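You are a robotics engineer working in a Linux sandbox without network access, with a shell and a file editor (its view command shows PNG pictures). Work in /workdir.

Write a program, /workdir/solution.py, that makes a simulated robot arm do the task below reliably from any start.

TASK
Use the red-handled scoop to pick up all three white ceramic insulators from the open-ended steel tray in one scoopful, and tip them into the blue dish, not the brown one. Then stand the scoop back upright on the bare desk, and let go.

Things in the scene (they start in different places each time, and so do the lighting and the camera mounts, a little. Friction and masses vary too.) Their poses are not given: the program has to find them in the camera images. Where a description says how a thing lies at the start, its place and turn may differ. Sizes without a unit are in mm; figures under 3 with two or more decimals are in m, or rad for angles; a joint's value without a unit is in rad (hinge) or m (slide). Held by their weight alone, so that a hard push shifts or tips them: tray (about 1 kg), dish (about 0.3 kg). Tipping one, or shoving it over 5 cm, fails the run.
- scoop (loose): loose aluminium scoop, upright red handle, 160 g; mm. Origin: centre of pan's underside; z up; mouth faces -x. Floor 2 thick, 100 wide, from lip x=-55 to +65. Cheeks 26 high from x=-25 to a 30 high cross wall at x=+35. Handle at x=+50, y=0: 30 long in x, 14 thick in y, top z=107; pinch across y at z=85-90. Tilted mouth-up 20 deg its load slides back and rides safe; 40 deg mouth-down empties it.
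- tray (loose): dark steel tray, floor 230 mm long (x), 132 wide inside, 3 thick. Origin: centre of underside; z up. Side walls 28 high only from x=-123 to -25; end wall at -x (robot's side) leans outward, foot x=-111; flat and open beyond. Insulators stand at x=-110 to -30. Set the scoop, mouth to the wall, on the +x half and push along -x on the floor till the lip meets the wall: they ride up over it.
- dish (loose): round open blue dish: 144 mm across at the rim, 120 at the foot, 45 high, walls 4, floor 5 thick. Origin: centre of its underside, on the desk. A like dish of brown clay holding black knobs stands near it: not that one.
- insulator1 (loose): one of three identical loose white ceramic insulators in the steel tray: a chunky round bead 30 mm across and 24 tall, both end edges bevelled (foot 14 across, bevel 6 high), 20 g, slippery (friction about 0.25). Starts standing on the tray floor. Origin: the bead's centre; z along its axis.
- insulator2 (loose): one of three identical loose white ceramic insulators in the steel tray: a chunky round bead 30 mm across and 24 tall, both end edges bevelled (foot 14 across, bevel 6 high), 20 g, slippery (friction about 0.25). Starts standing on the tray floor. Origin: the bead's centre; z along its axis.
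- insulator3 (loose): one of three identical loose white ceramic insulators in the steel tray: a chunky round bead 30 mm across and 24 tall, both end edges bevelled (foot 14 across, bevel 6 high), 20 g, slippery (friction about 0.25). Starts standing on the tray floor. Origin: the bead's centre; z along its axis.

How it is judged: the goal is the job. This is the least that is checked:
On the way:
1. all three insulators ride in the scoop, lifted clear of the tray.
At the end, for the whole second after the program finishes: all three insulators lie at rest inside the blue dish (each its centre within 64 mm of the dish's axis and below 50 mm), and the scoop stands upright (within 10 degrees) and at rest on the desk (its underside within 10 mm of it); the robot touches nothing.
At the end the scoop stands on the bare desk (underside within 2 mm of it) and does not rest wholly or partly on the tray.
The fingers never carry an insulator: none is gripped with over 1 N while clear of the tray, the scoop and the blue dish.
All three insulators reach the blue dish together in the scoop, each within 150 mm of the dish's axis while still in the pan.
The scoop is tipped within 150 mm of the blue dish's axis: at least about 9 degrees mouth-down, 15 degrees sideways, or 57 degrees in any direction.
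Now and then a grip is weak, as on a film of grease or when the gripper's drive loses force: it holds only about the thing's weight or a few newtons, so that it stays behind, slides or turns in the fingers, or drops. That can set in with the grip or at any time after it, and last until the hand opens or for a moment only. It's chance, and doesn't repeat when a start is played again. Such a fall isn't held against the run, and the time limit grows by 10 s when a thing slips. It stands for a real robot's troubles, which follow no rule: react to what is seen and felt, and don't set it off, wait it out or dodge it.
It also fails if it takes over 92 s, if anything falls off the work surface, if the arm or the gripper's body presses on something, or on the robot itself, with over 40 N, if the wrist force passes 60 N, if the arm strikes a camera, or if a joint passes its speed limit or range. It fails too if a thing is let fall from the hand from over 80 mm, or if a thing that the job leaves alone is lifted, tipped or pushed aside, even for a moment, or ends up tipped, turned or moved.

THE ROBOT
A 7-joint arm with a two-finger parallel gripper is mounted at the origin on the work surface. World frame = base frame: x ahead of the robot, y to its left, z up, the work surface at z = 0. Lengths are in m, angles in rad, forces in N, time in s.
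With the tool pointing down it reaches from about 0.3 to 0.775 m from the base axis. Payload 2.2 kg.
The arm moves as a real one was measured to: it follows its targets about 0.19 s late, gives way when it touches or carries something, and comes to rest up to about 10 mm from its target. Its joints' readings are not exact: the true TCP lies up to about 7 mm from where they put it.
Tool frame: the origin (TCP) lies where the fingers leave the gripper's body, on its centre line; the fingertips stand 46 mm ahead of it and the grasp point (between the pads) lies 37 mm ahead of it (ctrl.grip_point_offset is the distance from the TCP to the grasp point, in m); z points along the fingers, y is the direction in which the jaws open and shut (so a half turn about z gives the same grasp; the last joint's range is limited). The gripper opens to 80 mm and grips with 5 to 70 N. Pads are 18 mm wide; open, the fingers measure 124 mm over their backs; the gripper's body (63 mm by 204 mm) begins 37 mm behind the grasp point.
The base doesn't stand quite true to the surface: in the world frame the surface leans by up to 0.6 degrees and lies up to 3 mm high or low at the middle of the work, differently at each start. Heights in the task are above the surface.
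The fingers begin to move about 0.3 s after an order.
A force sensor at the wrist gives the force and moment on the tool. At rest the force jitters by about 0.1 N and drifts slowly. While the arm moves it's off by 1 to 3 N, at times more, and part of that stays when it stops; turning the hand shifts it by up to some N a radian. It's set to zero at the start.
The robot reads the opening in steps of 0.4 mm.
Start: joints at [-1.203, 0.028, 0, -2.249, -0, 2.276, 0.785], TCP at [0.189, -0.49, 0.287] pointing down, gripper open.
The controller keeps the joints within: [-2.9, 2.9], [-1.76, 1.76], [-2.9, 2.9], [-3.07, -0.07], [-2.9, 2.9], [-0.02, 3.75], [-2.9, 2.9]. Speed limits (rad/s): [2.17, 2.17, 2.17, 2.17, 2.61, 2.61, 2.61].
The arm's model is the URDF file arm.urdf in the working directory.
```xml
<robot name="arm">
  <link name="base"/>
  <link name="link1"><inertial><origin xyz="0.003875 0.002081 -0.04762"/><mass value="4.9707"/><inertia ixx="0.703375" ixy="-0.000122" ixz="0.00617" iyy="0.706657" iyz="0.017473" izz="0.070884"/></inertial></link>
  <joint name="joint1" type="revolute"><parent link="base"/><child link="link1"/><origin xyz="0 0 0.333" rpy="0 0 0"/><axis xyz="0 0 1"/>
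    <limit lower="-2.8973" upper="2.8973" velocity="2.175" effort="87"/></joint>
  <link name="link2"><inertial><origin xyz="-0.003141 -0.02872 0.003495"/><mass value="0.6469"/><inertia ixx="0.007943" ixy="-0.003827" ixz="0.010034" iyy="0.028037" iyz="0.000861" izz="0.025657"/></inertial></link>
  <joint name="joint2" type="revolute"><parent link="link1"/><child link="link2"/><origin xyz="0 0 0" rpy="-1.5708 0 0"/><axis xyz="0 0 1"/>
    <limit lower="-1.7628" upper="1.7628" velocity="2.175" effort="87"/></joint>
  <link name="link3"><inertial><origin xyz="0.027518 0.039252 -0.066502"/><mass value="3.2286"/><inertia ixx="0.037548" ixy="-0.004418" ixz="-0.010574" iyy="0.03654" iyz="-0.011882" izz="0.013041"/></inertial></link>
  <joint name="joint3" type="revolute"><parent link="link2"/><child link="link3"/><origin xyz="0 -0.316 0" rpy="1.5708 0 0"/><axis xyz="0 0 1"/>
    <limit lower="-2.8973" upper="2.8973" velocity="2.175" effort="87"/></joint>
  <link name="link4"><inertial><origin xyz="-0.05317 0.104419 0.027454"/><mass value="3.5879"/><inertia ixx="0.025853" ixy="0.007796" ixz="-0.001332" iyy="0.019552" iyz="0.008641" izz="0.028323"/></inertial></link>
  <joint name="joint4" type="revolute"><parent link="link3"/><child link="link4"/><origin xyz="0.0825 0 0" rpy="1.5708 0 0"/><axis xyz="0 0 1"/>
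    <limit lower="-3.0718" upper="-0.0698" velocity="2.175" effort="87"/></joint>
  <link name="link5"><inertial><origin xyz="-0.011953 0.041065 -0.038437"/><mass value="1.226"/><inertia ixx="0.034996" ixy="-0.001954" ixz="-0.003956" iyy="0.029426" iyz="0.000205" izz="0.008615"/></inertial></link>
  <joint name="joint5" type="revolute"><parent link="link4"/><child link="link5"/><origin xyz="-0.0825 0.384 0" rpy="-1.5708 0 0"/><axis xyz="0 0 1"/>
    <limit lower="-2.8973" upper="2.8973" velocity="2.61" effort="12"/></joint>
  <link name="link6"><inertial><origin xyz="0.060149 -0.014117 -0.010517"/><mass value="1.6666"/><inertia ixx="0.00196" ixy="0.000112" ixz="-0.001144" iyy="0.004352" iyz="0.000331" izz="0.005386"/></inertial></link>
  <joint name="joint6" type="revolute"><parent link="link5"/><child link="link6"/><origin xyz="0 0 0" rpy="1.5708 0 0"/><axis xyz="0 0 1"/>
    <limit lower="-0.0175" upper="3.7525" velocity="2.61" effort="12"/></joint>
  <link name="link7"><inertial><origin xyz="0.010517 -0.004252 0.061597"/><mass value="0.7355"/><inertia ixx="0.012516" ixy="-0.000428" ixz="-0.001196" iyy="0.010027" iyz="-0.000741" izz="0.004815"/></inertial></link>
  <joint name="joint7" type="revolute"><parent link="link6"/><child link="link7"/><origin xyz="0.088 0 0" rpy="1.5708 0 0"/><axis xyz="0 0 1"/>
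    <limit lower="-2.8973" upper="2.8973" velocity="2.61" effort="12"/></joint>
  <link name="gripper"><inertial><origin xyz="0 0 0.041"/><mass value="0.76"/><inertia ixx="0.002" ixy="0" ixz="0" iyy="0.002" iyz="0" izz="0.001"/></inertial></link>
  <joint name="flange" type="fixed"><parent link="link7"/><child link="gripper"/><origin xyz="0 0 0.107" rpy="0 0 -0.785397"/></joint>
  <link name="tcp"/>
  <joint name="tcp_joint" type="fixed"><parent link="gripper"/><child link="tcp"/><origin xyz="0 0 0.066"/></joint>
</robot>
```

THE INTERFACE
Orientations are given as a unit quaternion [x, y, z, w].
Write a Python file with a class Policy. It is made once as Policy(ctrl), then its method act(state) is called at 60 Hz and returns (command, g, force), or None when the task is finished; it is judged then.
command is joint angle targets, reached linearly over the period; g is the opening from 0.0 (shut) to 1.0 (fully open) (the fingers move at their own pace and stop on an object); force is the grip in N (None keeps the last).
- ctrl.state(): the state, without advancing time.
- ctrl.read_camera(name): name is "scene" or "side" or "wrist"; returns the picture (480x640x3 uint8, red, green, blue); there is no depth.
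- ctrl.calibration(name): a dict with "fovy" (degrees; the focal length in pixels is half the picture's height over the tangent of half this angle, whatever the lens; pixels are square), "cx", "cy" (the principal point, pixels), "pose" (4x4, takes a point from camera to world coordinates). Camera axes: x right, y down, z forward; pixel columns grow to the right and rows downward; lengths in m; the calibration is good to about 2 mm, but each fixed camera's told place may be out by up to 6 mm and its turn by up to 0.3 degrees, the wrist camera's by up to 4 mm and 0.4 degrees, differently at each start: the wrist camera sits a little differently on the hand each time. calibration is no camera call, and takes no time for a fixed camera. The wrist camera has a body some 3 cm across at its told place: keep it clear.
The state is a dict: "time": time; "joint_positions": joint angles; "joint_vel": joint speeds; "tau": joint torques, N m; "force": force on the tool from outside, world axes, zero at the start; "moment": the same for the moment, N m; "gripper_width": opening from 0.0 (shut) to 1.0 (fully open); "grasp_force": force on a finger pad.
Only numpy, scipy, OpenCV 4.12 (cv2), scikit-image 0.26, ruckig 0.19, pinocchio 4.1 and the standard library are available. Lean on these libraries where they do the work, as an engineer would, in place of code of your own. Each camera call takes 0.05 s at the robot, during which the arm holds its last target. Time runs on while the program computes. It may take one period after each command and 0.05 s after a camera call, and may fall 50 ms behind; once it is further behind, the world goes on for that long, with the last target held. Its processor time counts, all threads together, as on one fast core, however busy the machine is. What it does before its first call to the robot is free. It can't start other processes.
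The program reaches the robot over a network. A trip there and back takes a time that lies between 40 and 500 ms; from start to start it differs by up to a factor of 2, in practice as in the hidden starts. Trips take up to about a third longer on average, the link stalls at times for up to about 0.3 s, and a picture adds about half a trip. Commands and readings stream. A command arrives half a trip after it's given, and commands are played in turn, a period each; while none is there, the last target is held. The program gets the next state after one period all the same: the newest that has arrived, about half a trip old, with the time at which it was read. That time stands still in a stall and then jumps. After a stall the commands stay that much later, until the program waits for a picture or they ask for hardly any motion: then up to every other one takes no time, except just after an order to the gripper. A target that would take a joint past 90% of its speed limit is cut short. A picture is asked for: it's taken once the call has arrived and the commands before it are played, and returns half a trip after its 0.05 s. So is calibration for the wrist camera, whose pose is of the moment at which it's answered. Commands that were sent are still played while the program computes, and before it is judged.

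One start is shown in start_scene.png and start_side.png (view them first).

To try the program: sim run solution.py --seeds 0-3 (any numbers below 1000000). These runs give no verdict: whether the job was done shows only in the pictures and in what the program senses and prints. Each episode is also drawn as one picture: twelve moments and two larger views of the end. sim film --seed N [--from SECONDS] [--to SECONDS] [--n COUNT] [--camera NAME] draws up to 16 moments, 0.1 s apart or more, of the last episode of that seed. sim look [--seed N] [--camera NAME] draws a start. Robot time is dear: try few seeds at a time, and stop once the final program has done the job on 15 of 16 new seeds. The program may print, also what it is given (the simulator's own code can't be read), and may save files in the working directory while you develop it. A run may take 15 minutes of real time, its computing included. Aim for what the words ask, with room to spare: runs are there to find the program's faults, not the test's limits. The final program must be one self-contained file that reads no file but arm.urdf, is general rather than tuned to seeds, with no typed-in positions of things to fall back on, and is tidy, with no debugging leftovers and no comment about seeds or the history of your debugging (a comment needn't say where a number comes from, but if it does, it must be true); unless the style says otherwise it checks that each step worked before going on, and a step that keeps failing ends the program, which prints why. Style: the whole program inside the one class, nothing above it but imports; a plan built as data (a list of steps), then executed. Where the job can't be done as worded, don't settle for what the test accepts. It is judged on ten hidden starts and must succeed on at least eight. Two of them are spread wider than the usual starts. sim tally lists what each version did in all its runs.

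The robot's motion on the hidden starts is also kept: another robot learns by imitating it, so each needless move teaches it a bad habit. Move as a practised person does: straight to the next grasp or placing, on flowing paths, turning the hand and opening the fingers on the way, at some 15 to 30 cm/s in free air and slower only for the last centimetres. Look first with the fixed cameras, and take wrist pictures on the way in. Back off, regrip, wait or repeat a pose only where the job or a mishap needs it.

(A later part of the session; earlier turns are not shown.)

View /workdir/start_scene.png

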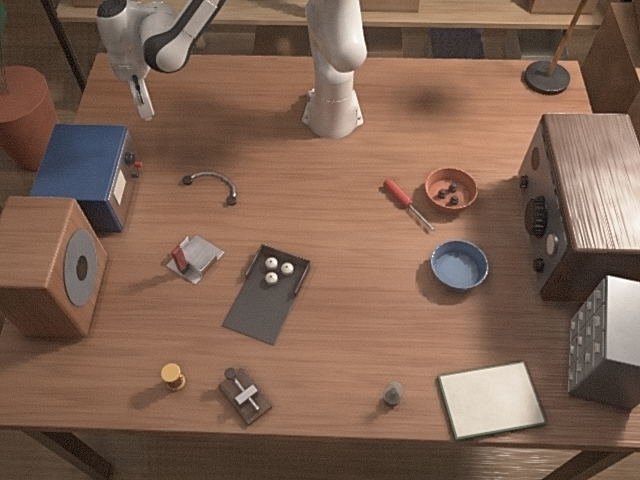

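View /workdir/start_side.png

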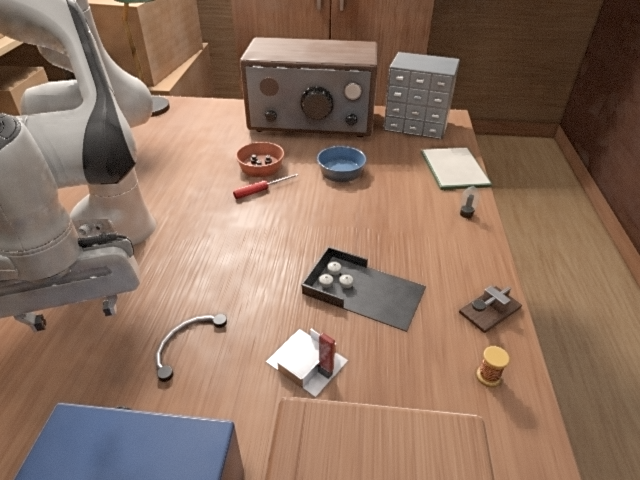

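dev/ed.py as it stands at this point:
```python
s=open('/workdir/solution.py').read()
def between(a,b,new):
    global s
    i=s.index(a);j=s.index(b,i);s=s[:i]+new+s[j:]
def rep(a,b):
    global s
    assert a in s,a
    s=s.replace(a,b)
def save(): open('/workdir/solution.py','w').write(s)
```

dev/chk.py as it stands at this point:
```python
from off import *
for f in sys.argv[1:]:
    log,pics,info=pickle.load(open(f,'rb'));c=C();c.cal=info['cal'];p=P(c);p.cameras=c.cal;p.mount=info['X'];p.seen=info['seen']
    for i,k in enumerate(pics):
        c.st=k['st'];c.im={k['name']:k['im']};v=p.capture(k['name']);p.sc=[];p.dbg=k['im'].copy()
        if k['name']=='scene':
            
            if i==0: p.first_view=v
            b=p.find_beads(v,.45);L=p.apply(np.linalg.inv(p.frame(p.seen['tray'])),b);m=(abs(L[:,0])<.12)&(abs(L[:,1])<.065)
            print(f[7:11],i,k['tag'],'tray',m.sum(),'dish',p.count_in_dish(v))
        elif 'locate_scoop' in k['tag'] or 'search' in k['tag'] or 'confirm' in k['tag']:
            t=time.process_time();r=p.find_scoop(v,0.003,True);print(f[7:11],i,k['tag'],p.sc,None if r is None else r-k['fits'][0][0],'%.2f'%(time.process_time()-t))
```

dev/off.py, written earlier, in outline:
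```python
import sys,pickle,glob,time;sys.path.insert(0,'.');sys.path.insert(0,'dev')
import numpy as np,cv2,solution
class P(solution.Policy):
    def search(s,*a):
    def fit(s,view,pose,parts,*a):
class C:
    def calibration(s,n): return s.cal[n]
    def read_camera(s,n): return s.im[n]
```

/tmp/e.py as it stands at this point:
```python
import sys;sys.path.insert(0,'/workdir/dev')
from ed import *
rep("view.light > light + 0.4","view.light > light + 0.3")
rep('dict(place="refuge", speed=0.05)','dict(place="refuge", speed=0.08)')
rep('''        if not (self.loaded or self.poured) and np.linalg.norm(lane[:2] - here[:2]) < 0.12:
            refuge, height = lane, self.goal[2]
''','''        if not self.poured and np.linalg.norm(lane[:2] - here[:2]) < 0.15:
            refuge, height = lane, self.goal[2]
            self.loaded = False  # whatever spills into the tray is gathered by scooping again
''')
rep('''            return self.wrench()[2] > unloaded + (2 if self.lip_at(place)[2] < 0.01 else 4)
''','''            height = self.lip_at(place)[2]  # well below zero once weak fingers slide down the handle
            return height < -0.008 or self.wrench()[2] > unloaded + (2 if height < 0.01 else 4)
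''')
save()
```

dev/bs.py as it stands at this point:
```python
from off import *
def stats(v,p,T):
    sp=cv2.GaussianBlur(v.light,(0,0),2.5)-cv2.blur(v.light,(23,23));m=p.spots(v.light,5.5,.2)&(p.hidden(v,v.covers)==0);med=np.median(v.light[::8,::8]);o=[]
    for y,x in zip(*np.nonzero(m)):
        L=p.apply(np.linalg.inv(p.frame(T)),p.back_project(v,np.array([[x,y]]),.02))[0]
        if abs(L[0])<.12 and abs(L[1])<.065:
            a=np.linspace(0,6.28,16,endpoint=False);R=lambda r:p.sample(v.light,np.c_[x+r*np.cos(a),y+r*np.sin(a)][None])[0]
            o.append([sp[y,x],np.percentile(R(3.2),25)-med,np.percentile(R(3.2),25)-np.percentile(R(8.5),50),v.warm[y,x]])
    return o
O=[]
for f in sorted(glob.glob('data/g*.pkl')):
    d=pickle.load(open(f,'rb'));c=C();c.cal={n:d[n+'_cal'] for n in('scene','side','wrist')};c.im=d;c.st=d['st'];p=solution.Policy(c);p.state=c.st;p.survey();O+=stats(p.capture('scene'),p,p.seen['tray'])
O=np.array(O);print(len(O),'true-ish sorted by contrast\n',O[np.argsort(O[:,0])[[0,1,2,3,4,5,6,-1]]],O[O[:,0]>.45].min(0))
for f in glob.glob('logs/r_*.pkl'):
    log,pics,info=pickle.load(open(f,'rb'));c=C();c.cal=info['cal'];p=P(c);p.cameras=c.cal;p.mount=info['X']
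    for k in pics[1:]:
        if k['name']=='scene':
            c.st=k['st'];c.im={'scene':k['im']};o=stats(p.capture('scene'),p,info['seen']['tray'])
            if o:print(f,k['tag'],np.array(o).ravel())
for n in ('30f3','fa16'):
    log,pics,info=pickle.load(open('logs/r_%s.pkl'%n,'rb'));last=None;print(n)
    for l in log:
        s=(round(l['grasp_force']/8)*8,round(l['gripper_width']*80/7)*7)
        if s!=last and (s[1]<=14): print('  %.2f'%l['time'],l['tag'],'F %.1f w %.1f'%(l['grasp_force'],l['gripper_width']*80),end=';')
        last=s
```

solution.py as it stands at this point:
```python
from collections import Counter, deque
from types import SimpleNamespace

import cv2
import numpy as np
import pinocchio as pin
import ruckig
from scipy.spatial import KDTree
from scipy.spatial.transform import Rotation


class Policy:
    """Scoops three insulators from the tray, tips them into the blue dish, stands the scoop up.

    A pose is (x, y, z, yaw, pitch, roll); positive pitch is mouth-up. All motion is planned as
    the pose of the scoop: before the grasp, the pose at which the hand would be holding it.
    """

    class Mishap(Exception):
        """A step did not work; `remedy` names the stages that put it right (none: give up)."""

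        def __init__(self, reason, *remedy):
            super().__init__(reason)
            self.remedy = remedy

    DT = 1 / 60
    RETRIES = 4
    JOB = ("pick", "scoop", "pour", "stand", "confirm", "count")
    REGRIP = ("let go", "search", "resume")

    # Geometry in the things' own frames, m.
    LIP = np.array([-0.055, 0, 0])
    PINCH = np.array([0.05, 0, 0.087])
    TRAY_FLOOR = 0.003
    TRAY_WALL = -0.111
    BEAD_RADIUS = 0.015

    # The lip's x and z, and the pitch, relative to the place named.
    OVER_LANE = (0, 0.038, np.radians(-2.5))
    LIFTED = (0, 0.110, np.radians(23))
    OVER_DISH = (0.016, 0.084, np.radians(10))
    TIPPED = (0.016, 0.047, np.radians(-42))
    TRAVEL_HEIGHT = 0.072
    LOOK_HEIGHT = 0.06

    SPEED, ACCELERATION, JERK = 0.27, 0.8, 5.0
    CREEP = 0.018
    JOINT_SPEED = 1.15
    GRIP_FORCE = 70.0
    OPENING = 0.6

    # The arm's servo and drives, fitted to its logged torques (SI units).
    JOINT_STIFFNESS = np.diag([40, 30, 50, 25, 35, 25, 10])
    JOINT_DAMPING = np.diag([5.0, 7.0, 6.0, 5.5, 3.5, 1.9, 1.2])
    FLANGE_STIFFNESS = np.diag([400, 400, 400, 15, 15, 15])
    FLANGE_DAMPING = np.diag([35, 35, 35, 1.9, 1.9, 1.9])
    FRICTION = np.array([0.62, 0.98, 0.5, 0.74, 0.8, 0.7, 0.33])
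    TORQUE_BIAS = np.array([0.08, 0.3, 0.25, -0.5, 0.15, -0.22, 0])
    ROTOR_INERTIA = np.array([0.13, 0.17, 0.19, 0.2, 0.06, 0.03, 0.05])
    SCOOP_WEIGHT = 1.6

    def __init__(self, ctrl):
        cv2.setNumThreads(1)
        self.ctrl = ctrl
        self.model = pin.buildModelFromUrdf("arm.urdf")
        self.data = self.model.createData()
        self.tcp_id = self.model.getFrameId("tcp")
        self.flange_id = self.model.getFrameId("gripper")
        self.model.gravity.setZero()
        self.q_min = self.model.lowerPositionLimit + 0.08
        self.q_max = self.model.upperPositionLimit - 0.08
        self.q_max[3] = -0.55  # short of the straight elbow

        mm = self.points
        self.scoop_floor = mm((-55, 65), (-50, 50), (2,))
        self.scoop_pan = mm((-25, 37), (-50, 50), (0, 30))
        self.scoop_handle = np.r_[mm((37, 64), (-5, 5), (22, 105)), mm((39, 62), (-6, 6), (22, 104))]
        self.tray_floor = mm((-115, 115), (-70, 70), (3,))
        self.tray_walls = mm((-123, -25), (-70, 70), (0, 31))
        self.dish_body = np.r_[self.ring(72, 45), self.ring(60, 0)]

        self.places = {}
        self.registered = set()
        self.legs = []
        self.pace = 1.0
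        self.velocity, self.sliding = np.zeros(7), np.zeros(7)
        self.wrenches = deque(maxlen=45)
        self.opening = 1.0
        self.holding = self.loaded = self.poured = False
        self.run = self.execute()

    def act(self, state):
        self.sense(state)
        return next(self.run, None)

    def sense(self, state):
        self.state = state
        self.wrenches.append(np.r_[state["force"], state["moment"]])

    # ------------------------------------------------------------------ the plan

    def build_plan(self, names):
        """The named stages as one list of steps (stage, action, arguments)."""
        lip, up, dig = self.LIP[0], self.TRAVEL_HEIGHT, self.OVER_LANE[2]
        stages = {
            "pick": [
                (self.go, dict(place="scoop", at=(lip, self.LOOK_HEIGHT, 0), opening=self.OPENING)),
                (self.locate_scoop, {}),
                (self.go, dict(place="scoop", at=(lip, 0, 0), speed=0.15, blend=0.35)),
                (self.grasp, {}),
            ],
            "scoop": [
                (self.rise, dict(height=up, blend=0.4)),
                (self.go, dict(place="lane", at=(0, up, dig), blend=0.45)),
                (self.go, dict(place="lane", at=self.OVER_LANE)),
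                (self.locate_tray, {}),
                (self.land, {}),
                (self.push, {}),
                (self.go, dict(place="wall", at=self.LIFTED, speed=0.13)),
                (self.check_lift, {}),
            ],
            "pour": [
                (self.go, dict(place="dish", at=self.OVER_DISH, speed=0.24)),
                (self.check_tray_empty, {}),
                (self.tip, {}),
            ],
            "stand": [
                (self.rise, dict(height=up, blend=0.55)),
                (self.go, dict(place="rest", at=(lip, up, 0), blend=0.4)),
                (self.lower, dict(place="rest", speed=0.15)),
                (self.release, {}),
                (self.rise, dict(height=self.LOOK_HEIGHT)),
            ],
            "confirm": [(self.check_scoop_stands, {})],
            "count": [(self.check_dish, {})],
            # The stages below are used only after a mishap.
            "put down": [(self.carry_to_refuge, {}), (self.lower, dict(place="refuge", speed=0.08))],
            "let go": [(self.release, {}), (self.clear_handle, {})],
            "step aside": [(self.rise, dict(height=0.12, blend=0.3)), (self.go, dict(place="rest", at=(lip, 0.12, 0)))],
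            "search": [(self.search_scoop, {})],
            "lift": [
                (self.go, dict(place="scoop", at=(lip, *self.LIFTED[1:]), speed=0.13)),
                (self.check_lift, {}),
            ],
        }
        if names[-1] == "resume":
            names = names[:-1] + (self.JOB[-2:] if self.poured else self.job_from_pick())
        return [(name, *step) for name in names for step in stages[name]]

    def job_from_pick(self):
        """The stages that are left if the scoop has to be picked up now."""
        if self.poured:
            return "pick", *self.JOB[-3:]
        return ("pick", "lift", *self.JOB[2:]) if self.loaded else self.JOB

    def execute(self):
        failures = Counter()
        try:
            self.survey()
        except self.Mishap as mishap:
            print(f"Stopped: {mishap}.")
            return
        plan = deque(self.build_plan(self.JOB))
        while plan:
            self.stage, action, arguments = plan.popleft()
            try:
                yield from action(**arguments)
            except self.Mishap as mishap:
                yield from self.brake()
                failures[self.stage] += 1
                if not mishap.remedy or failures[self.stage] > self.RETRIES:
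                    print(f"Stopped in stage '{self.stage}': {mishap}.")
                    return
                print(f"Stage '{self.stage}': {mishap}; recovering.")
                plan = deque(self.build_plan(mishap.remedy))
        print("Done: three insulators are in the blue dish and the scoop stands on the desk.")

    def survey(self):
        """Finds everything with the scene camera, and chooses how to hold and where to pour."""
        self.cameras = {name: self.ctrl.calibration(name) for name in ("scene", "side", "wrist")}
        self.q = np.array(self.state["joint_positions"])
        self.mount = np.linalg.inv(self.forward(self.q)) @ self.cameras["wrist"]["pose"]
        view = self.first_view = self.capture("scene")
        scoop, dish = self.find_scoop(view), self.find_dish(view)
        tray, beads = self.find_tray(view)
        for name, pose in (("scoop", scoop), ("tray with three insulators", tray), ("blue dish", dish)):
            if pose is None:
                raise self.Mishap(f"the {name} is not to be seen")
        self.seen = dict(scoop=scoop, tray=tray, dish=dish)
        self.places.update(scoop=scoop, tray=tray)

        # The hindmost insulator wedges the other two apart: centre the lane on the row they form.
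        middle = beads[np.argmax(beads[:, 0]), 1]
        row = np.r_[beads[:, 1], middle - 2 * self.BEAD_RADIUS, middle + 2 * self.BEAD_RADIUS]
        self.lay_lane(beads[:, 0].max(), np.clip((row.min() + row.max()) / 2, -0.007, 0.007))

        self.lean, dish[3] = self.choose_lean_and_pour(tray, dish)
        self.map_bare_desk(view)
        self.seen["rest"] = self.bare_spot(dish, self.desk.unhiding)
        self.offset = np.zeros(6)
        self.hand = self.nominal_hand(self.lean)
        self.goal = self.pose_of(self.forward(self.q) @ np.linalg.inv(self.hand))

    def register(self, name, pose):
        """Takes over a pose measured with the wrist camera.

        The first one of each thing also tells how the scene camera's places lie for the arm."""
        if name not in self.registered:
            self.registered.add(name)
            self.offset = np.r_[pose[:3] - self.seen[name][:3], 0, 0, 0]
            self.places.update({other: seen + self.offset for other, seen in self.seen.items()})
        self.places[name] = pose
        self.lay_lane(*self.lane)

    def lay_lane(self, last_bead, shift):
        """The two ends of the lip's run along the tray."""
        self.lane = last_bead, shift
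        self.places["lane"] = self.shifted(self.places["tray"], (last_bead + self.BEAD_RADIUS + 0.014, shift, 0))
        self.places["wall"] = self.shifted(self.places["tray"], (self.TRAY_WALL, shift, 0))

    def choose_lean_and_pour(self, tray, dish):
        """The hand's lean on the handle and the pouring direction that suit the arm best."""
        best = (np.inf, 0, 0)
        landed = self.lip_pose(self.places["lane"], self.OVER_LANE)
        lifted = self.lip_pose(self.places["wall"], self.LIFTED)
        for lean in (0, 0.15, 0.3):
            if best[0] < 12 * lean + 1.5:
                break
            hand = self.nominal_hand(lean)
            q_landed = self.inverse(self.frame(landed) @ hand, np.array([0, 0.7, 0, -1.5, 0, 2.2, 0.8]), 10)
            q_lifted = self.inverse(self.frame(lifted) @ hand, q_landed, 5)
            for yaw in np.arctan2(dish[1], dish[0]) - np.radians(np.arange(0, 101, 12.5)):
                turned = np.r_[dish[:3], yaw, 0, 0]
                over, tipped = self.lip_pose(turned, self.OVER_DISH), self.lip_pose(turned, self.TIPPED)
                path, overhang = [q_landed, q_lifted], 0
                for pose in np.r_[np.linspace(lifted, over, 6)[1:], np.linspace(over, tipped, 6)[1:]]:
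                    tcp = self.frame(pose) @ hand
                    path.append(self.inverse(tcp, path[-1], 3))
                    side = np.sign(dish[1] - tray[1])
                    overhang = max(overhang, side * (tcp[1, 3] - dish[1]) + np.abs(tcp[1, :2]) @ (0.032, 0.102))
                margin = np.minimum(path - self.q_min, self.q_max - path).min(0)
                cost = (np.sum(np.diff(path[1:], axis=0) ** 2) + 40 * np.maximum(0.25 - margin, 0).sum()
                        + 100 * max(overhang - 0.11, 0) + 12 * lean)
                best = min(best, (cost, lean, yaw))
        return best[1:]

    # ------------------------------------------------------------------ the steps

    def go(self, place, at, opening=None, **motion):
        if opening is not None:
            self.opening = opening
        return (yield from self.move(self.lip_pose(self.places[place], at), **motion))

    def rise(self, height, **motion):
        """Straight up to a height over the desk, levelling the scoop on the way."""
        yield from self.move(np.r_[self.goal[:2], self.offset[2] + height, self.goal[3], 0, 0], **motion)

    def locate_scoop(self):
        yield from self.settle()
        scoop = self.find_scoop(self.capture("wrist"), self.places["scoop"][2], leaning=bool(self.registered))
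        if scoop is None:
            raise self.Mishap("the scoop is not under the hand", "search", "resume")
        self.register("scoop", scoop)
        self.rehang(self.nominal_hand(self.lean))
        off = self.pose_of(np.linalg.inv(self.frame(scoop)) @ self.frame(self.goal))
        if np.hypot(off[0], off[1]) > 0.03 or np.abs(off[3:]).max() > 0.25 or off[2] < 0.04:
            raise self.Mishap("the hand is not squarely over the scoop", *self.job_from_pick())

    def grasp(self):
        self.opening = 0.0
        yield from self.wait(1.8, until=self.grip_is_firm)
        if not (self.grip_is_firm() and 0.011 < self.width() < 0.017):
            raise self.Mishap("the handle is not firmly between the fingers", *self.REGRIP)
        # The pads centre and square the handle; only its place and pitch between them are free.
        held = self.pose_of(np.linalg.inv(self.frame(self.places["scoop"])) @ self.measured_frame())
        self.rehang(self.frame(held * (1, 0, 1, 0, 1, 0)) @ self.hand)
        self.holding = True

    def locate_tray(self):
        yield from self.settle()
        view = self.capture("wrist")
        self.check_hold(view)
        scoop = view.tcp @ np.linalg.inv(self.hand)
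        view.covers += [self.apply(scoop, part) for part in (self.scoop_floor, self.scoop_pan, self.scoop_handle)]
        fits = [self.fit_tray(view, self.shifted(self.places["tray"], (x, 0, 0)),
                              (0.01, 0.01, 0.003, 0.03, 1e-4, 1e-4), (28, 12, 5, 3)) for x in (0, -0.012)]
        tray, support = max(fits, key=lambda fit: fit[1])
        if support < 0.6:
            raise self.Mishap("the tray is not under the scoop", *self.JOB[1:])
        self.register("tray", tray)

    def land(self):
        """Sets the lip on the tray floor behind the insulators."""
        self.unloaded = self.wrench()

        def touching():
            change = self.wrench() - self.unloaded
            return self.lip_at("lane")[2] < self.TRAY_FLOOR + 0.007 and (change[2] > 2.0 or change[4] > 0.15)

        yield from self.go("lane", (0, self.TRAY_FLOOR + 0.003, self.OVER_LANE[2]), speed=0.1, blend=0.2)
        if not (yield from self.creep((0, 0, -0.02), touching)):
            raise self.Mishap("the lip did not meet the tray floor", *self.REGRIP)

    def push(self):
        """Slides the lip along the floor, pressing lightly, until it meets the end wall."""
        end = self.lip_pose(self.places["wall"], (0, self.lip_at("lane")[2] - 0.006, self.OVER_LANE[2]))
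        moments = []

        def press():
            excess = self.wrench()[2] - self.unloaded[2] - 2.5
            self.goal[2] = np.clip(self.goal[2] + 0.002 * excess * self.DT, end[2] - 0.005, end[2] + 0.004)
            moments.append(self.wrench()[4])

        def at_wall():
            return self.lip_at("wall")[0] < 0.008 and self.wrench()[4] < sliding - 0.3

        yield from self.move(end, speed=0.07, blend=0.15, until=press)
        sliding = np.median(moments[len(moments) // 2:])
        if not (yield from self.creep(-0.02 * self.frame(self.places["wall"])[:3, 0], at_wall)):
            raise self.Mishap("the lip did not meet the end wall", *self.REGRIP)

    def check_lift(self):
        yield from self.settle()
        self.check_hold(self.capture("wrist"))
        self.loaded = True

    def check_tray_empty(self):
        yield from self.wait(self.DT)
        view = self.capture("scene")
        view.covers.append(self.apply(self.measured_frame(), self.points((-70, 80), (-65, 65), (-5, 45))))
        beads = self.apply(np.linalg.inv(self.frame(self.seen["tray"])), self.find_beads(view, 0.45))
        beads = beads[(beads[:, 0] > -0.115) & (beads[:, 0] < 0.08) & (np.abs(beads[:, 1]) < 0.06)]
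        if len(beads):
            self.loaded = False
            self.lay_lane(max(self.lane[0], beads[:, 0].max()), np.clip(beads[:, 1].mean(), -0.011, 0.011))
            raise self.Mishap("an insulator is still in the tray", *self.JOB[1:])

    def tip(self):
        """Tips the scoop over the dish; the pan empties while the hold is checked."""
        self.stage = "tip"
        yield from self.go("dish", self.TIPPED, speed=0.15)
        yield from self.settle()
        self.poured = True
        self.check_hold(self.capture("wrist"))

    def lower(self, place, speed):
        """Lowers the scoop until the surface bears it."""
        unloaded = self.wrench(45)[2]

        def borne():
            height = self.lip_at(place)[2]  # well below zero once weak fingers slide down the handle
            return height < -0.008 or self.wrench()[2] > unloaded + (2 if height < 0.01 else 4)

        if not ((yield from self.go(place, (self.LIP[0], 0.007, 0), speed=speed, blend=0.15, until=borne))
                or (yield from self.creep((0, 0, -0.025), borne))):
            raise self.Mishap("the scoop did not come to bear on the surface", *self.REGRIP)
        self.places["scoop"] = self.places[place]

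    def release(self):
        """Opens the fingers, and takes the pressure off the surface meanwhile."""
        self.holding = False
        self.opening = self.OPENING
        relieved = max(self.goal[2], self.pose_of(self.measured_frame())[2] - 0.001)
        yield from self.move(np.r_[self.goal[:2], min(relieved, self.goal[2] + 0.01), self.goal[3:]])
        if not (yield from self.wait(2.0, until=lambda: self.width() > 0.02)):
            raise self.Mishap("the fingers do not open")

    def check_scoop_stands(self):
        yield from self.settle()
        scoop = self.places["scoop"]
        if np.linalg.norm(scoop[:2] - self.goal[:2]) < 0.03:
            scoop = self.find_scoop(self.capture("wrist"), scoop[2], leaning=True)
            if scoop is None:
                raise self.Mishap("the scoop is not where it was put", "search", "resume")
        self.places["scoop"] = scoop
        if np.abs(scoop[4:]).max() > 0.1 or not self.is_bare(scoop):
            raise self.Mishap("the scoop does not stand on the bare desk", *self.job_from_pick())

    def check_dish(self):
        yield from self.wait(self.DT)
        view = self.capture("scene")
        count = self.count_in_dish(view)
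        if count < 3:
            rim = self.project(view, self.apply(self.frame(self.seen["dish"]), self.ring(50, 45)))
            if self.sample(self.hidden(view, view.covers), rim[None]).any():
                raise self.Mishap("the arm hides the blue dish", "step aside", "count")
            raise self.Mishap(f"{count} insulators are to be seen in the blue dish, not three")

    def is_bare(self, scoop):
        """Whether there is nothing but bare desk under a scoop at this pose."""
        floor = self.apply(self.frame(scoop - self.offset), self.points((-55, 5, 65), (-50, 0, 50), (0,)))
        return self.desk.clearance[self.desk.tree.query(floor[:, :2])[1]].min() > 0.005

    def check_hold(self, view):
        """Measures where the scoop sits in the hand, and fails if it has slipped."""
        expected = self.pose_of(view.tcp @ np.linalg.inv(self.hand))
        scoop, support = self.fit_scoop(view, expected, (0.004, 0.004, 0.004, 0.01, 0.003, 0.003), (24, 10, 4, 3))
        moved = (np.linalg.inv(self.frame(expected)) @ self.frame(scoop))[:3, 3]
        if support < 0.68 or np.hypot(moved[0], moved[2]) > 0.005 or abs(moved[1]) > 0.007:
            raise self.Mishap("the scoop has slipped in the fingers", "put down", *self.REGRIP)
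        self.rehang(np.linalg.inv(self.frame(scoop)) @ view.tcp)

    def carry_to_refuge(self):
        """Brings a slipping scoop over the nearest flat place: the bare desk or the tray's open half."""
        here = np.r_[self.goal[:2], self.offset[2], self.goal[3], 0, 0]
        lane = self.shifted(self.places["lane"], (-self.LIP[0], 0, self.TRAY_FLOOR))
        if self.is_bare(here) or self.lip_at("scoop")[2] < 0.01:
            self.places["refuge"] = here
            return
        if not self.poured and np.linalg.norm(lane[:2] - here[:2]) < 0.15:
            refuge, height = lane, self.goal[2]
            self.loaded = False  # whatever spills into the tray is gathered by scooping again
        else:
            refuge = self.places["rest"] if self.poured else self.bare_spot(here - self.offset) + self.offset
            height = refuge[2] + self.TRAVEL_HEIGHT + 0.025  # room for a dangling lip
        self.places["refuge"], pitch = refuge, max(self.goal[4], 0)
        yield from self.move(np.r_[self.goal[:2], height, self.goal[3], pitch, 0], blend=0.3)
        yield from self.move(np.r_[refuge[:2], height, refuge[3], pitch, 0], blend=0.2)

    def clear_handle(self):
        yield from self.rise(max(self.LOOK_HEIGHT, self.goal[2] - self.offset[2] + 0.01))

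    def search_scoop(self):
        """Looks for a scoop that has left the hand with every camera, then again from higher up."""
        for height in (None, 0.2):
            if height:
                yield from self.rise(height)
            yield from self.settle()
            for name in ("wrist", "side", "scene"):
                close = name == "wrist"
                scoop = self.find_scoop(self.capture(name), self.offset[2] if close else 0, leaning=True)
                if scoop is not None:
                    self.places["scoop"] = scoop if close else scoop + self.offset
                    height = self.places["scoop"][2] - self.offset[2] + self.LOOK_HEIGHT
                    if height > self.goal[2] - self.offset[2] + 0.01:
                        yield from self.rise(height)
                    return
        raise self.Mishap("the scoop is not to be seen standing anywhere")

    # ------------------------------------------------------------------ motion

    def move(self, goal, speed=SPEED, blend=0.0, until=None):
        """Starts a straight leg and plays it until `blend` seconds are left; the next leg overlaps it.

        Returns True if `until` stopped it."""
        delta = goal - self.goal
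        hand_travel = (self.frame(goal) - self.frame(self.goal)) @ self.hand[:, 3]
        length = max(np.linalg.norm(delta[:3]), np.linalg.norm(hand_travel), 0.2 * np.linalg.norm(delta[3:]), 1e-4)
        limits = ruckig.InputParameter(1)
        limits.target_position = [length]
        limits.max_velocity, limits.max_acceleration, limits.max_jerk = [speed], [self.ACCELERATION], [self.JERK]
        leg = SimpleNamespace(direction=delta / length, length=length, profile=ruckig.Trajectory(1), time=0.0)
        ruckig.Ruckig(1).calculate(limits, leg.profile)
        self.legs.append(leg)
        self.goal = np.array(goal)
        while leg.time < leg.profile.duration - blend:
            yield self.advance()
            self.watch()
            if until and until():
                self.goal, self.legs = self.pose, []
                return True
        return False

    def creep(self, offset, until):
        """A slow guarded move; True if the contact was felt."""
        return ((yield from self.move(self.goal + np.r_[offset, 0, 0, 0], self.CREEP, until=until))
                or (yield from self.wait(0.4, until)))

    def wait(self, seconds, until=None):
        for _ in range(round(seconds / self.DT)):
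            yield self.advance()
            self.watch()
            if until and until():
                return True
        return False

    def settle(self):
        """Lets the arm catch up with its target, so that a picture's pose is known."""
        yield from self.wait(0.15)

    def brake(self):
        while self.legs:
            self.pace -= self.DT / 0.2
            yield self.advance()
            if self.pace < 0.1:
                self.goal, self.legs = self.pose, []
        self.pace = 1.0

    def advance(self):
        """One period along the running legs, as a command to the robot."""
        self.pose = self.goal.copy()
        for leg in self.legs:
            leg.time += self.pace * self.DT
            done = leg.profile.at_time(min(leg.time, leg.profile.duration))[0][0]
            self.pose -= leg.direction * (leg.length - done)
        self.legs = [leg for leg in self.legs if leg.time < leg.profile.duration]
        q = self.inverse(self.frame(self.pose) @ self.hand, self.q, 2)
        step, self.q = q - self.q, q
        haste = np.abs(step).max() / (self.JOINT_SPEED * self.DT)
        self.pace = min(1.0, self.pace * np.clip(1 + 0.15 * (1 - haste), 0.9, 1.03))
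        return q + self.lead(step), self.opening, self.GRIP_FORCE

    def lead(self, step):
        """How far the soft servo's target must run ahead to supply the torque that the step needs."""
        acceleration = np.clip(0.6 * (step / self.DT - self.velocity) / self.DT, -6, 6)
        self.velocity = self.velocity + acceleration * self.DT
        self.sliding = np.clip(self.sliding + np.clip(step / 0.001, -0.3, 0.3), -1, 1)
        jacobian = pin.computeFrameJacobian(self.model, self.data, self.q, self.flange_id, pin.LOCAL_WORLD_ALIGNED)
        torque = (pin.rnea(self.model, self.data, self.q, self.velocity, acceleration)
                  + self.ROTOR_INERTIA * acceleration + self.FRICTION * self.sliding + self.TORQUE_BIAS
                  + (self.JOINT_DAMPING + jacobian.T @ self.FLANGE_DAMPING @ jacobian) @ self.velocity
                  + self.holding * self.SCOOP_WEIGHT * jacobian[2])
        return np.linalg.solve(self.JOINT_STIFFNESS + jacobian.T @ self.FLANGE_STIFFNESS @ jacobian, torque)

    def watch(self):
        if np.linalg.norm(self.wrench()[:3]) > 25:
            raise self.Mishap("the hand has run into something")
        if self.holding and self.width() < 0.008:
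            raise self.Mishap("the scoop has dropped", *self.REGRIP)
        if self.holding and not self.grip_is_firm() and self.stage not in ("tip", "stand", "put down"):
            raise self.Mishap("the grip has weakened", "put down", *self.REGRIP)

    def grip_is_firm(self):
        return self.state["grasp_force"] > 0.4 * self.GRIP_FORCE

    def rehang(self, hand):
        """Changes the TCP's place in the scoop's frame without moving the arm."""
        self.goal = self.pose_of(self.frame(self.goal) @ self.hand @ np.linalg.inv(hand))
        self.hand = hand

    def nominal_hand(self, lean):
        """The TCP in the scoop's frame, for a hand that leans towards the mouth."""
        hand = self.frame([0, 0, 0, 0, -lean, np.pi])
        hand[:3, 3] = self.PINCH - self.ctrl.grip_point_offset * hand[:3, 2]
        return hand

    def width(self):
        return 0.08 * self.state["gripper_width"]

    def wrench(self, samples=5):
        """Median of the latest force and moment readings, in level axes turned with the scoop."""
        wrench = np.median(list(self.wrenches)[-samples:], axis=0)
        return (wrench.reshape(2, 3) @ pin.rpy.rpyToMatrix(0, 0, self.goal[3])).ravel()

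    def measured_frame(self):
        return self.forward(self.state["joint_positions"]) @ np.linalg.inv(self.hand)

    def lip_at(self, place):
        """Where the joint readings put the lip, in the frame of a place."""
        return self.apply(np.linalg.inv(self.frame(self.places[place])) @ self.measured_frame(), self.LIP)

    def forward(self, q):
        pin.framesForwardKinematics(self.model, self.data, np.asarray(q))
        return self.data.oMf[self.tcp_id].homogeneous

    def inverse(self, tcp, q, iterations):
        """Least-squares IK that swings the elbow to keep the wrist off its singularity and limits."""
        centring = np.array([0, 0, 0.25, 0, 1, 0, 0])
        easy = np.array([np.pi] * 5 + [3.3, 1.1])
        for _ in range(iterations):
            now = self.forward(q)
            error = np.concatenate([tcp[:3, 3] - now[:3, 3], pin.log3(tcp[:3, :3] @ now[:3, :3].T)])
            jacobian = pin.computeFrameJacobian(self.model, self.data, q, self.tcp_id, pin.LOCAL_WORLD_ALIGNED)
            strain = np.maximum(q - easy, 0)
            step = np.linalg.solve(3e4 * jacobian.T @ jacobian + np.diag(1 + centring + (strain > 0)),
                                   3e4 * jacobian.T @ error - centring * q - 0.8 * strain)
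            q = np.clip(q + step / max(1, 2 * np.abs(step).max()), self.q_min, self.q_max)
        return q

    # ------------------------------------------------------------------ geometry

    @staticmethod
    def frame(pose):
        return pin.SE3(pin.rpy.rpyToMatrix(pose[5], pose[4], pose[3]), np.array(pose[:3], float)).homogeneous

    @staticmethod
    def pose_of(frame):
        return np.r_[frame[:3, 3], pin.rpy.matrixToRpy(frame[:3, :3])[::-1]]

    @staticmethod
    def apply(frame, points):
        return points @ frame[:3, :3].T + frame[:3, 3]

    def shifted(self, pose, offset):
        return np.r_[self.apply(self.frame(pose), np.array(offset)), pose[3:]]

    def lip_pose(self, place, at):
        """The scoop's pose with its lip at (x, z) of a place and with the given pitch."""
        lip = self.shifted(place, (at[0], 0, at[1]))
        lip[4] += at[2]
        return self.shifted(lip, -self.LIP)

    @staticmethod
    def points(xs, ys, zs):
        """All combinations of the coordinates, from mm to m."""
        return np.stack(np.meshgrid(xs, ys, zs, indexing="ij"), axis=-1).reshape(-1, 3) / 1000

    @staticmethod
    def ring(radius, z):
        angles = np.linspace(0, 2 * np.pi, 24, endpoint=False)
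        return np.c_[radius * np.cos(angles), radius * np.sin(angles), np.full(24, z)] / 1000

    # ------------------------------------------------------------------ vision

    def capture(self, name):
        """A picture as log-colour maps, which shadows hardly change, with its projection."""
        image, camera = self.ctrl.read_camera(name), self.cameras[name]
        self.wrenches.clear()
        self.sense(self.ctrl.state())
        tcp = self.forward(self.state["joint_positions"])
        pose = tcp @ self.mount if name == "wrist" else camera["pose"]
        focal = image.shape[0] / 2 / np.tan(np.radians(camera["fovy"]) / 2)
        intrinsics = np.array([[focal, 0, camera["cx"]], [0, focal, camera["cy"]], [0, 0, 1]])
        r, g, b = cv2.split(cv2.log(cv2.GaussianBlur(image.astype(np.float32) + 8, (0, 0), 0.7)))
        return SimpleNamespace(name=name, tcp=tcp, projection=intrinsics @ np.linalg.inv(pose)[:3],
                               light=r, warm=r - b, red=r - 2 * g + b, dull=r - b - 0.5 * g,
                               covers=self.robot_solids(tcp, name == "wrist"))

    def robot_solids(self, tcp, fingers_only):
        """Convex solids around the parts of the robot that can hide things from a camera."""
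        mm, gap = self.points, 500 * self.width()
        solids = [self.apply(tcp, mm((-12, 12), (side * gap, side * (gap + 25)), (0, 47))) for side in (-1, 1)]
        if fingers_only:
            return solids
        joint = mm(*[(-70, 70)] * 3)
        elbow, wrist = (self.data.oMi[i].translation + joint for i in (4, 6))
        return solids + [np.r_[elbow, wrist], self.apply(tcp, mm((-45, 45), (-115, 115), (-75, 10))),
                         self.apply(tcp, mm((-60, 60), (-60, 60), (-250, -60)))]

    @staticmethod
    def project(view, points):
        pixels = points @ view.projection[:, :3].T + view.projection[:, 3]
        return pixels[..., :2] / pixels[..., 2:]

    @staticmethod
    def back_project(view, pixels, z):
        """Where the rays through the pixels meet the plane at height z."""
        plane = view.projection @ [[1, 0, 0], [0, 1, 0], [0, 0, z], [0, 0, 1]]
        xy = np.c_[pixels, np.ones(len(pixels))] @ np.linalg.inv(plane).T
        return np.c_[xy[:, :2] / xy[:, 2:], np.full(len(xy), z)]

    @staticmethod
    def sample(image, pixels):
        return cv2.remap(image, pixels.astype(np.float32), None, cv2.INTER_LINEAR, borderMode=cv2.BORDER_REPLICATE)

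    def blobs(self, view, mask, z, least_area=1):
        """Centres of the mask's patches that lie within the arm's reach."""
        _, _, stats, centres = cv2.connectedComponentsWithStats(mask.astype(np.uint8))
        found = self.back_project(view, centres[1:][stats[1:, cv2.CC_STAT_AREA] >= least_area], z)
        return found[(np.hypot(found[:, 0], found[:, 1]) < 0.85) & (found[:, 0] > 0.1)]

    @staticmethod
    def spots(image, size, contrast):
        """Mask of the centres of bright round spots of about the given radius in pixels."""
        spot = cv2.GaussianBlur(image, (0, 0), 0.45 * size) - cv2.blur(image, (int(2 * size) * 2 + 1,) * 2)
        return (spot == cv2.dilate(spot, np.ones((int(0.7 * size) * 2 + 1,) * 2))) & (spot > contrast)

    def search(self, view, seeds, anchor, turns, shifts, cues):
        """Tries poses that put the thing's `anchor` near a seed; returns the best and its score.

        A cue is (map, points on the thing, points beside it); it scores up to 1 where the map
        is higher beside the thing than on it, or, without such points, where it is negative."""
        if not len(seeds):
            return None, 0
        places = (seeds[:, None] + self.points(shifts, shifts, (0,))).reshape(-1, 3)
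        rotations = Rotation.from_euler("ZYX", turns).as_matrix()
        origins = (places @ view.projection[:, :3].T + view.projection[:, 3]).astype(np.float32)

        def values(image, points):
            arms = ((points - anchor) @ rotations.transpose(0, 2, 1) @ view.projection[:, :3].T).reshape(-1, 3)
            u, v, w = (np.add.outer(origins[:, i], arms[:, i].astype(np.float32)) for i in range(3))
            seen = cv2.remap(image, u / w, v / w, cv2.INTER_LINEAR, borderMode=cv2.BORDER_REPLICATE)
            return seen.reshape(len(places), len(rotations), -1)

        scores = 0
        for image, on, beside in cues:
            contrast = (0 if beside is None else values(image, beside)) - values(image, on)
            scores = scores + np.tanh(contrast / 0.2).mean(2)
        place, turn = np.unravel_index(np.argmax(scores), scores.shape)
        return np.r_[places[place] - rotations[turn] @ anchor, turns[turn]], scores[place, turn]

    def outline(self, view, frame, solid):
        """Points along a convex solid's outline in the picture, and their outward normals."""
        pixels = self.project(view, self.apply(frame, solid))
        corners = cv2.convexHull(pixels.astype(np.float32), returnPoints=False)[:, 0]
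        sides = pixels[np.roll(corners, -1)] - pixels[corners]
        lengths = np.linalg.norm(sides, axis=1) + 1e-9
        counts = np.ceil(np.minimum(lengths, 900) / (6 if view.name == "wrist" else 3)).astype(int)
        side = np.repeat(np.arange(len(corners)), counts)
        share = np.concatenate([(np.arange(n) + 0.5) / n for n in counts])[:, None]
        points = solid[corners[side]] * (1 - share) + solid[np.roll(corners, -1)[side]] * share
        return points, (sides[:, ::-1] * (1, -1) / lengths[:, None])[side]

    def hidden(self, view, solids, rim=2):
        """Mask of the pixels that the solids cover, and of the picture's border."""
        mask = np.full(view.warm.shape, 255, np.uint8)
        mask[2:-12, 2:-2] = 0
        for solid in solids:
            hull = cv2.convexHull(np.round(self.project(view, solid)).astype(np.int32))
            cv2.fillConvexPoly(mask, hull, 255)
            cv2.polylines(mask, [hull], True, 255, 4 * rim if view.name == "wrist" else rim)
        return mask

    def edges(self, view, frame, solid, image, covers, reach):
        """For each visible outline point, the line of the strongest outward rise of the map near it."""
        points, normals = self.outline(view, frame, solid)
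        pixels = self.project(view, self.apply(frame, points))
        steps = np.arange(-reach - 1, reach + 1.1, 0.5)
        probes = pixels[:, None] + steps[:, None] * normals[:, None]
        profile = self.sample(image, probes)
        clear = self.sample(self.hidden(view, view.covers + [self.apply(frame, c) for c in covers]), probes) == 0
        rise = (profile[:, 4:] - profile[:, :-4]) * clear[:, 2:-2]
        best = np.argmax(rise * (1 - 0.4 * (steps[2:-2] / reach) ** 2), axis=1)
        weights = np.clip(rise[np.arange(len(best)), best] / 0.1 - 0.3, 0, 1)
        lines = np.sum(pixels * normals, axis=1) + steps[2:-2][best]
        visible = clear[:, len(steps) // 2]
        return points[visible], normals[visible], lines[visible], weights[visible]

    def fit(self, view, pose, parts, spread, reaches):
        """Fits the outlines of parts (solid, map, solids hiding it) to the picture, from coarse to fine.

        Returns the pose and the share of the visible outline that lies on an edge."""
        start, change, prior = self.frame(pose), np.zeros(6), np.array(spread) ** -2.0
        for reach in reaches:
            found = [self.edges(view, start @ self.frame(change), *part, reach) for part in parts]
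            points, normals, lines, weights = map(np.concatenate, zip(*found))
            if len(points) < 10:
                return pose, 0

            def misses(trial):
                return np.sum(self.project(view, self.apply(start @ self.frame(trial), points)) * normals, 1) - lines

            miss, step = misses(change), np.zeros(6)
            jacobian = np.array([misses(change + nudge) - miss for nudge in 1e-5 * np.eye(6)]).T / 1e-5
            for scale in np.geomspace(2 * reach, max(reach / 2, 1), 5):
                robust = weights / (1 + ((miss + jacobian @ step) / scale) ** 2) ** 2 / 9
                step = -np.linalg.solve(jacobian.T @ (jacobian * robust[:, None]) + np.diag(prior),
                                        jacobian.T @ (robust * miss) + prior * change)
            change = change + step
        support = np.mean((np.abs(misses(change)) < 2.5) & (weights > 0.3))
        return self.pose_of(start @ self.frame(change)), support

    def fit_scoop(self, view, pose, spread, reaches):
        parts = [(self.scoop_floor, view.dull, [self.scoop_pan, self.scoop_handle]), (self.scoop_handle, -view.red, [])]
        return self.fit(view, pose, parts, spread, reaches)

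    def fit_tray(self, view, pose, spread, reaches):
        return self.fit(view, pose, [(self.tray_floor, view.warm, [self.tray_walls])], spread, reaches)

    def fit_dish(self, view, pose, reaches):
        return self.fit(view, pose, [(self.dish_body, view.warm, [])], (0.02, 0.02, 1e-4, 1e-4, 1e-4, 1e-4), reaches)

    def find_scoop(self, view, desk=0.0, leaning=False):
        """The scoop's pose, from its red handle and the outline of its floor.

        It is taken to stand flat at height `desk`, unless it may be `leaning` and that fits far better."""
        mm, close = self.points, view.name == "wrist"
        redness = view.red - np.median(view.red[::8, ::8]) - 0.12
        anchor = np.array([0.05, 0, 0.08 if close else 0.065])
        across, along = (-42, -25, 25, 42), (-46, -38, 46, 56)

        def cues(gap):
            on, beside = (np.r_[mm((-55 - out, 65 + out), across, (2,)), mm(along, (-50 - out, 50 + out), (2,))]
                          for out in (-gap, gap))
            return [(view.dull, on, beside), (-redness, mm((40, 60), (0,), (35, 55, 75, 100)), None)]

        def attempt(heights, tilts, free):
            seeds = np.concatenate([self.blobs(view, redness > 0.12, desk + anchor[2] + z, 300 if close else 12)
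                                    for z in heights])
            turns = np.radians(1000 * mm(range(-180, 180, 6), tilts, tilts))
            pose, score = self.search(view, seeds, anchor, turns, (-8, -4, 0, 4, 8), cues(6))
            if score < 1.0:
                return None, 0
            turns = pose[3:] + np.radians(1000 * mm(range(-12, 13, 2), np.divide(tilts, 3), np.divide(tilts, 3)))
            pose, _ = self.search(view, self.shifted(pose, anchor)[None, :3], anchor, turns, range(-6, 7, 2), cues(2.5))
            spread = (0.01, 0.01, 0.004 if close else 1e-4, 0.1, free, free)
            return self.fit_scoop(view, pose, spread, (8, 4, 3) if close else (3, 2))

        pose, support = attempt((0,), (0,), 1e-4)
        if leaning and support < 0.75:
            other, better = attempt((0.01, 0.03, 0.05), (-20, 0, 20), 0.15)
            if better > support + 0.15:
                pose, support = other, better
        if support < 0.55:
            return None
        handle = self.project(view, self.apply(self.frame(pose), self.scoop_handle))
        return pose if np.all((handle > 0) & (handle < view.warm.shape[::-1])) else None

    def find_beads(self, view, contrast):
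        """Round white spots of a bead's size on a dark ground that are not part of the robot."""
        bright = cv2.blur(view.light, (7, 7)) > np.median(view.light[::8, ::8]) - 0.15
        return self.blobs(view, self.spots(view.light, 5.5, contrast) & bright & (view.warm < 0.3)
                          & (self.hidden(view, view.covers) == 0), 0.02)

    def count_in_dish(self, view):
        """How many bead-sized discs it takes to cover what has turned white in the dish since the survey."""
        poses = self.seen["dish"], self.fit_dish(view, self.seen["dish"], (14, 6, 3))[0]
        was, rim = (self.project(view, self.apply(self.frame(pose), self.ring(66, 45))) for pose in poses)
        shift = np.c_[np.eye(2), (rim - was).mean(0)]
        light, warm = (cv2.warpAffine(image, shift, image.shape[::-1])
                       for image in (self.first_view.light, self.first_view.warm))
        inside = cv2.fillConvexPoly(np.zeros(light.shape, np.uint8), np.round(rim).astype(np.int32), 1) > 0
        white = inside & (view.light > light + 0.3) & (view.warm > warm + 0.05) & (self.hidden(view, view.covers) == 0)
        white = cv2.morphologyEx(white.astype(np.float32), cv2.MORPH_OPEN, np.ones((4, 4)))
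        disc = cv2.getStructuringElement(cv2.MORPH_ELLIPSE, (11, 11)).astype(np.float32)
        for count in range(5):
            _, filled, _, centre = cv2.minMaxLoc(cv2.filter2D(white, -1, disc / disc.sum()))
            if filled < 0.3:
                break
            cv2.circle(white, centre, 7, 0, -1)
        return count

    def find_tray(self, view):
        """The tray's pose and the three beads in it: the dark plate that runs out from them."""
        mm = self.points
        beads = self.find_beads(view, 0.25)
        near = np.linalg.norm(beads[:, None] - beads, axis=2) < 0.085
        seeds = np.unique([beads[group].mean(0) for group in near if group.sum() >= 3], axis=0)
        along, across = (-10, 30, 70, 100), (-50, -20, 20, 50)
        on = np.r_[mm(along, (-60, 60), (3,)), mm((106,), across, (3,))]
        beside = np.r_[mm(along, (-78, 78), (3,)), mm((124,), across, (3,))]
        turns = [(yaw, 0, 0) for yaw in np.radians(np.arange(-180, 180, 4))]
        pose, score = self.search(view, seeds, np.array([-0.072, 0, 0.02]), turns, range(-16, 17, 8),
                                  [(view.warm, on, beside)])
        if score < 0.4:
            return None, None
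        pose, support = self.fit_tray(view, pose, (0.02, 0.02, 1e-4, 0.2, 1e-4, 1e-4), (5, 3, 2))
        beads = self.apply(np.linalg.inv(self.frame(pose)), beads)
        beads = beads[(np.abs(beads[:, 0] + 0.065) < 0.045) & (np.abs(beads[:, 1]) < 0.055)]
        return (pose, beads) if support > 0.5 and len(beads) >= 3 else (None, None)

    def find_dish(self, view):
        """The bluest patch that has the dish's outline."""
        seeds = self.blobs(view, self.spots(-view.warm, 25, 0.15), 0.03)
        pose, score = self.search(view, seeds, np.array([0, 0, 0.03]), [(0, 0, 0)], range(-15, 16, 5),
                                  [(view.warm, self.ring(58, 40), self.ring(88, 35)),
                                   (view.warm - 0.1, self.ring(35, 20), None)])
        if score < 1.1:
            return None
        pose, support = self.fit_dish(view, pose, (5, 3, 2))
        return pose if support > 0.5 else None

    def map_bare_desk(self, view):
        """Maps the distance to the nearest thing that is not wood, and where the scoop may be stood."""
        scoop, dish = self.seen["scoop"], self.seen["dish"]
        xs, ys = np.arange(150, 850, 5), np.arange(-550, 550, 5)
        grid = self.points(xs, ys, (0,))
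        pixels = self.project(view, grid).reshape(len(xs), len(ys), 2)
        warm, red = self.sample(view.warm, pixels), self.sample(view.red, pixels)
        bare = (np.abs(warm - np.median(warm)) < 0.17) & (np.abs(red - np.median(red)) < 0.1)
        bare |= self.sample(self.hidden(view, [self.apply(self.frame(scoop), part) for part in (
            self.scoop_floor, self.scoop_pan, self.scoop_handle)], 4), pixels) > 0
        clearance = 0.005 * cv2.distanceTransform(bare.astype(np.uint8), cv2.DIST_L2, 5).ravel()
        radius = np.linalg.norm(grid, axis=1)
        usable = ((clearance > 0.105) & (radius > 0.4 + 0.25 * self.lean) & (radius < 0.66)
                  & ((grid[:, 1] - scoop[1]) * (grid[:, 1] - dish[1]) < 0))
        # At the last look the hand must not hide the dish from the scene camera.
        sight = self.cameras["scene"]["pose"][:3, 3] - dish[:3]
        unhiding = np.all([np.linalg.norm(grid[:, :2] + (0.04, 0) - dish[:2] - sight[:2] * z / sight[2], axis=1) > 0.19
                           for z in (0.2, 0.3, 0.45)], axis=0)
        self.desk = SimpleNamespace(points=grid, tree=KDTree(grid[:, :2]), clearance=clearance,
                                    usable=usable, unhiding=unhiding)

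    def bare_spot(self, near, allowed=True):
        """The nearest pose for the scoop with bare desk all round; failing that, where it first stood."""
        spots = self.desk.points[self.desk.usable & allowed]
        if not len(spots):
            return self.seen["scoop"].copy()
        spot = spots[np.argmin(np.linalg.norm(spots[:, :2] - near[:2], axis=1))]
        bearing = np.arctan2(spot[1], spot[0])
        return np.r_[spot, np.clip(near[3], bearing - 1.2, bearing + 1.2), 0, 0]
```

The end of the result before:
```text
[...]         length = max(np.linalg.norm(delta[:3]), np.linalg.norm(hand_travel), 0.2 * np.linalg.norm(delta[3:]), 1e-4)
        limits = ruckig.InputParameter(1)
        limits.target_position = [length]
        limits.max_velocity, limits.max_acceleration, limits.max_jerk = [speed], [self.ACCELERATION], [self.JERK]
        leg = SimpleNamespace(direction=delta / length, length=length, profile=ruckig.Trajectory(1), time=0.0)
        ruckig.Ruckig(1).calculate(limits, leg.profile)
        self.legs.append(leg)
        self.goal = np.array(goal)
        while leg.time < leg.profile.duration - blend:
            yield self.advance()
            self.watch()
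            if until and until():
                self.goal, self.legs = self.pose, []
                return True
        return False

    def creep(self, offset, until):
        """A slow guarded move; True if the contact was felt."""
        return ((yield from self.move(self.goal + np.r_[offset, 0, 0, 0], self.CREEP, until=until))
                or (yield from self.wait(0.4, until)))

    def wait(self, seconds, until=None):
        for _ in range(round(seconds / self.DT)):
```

```bash
cd /workdir; cat > /tmp/e.py <<'E'
import sys;sys.path.insert(0,'/workdir/dev')
from ed import *
rep('JOB = ("pick", "scoop", "pour", "stand", "confirm", "count")','JOB = ("pick", "scoop", "carry", "tip", "stand", "confirm", "count")')
rep('''            "pour": [
                (self.go, dict(place="dish", at=self.OVER_DISH, speed=0.24)),
                (self.check_tray_empty, {}),
                (self.tip, {}),
            ],
''','''            "carry": [
                (self.go, dict(place="dish", at=self.OVER_DISH, speed=0.24)),
                (self.check_tray_empty, {}),
            ],
            "tip": [
                (self.go, dict(place="dish", at=self.TIPPED, speed=0.15)),
                (self.check_tip, {}),
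            ],
''')
between("    def tip(self)","        yield from self.settle()\n        self.poured",'''    def check_tip(self):
        """The pan empties while the hold is checked."""
''')
between("            names = names[:-1]","    def execute",'''            names = names[:-1] + (self.job_from("confirm") if self.poured else self.job_from_pick())
        return [(name, *step) for name in names for step in stages[name]]

    def job_from(self, stage):
        return self.JOB[self.JOB.index(stage):]

    def job_from_pick(self):
        """The stages that are left if the scoop has to be picked up now."""
        if self.poured:
            return "pick", *self.job_from("stand")
        return ("pick", "lift", *self.job_from("carry")) if self.loaded else self.JOB

''')
rep("*self.JOB[1:]",'*self.job_from("scoop")')
rep('''            "step aside": [(self.rise, dict(height=0.12, blend=0.3)), (self.go, dict(place="rest", at=(lip, 0.12, 0)))],
''','''            "step aside": [
                (self.rise, dict(height=0.12, blend=0.3)),
                (self.go, dict(place="rest", at=(lip, 0.12, 0))),
            ],
''')
rep("for x in (0, -0.012)]","for x in (0, -0.015, 0.015)]")
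rep('''        if support < 0.68 or np.hypot(moved[0], moved[2]) > 0.005 or abs(moved[1]) > 0.007:
''','''        # The handle's red must end where the fit says; unlike the floor's edge, that shows in any glare.
        ends = self.project(view, self.apply(self.frame(scoop), self.points((64,), (-2, 0, 2), (12, 32))))
        below, above = self.sample(view.red, ends.reshape(3, 2, 2)).mean(0)
        if support < 0.35 or above - below < 0.15 or np.hypot(moved[0], moved[2]) > 0.005 or abs(moved[1]) > 0.007:
''')
rep('''        white = inside & (view.light > light + 0.3) & (view.warm > warm + 0.05) & (self.hidden(view, view.covers) == 0)
''','''        white = (inside & (view.light > np.maximum(light + 0.3, np.median(light[inside]) + 0.15))
                 & (view.warm > warm + 0.05) & (self.hidden(view, view.covers) == 0))
''')
save()
E
python /tmp/e.py; python dev/chk.py logs/r_*.pkl | grep -E "(count|confirm).*dish [0-9]" | awk '{printf "%s:%s ",$1,$NF}'; cat > dev/hold.py <<'E'
from off import *
G=[]
for f in glob.glob('logs/r_*.pkl'):
    log,pics,info=pickle.load(open(f,'rb'));c=C();c.cal=info['cal'];p=solution.Policy(c);p.cameras=c.cal;p.mount=info['X']
    for i,k in enumerate(pics):
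        if k['name']=='wrist' and k['st']['gripper_width']<.3:
            c.st=k['st'];c.im={'wrist':k['im']};v=p.capture('wrist');E=v.tcp@np.linalg.inv(k['hand'])
            r,s=p.fit_scoop(v,p.pose_of(E),(0.004, 0.004, 0.004, 0.01, 0.003, 0.003), (24, 10, 4, 3));m=(np.linalg.inv(E)@p.frame(r))[:3,3]*1000
            e=p.project(v,p.apply(p.frame(r),p.points((64,),(-2,0,2),(12,32))));b,a=p.sample(v.red,e.reshape(3,2,2)).mean(0)
            if s<.8 or np.abs(m).max()>3.5 or a-b<.25: print(f[7:11],i,k['tag'],'sup %.2f red %.2f'%(s,a-b),m.round(1))
            else: G.append((s,a-b,np.hypot(m[0],m[2]),abs(m[1])))
print(len(G),np.min(G,0),np.max(G,0))
E
python dev/hold.py
```

```text
0c0b:3 2952:3 526c:3 776c:3 7f41:2 bfbb:3 d10d:3 dbb9:3 e73c:2 e8b6:3 fa16:1 bfbb 3 scoop:check_lift sup 0.26 red -0.04 [-0.7 -6.6  0.3]
0c0b 5 tip:tip sup 0.73 red 0.56 [ 4.5  0.3 -4.2]
2952 6 lift:check_lift sup 0.71 red 0.39 [12.   3.3 -3.5]
e73c 2 scoop:locate_tray sup 0.58 red 0.38 [ 7.4 -0.3 -0.2]
fa16 3 scoop:check_lift sup 0.53 red 0.00 [-4.7 -8.4 -0.7]
fa16 5 scoop:locate_tray sup 0.26 red 0.09 [-2.7  5.  15.1]
fa16 8 scoop:locate_tray sup 0.76 red 0.36 [ 7.9  1.6 -2.4]
526c 2 scoop:locate_tray sup 0.72 red 0.51 [ 4.9  1.3 -0. ]
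56 [0.833 0.287 0.01  0.004] [1.    0.621 2.959 3.301]
```

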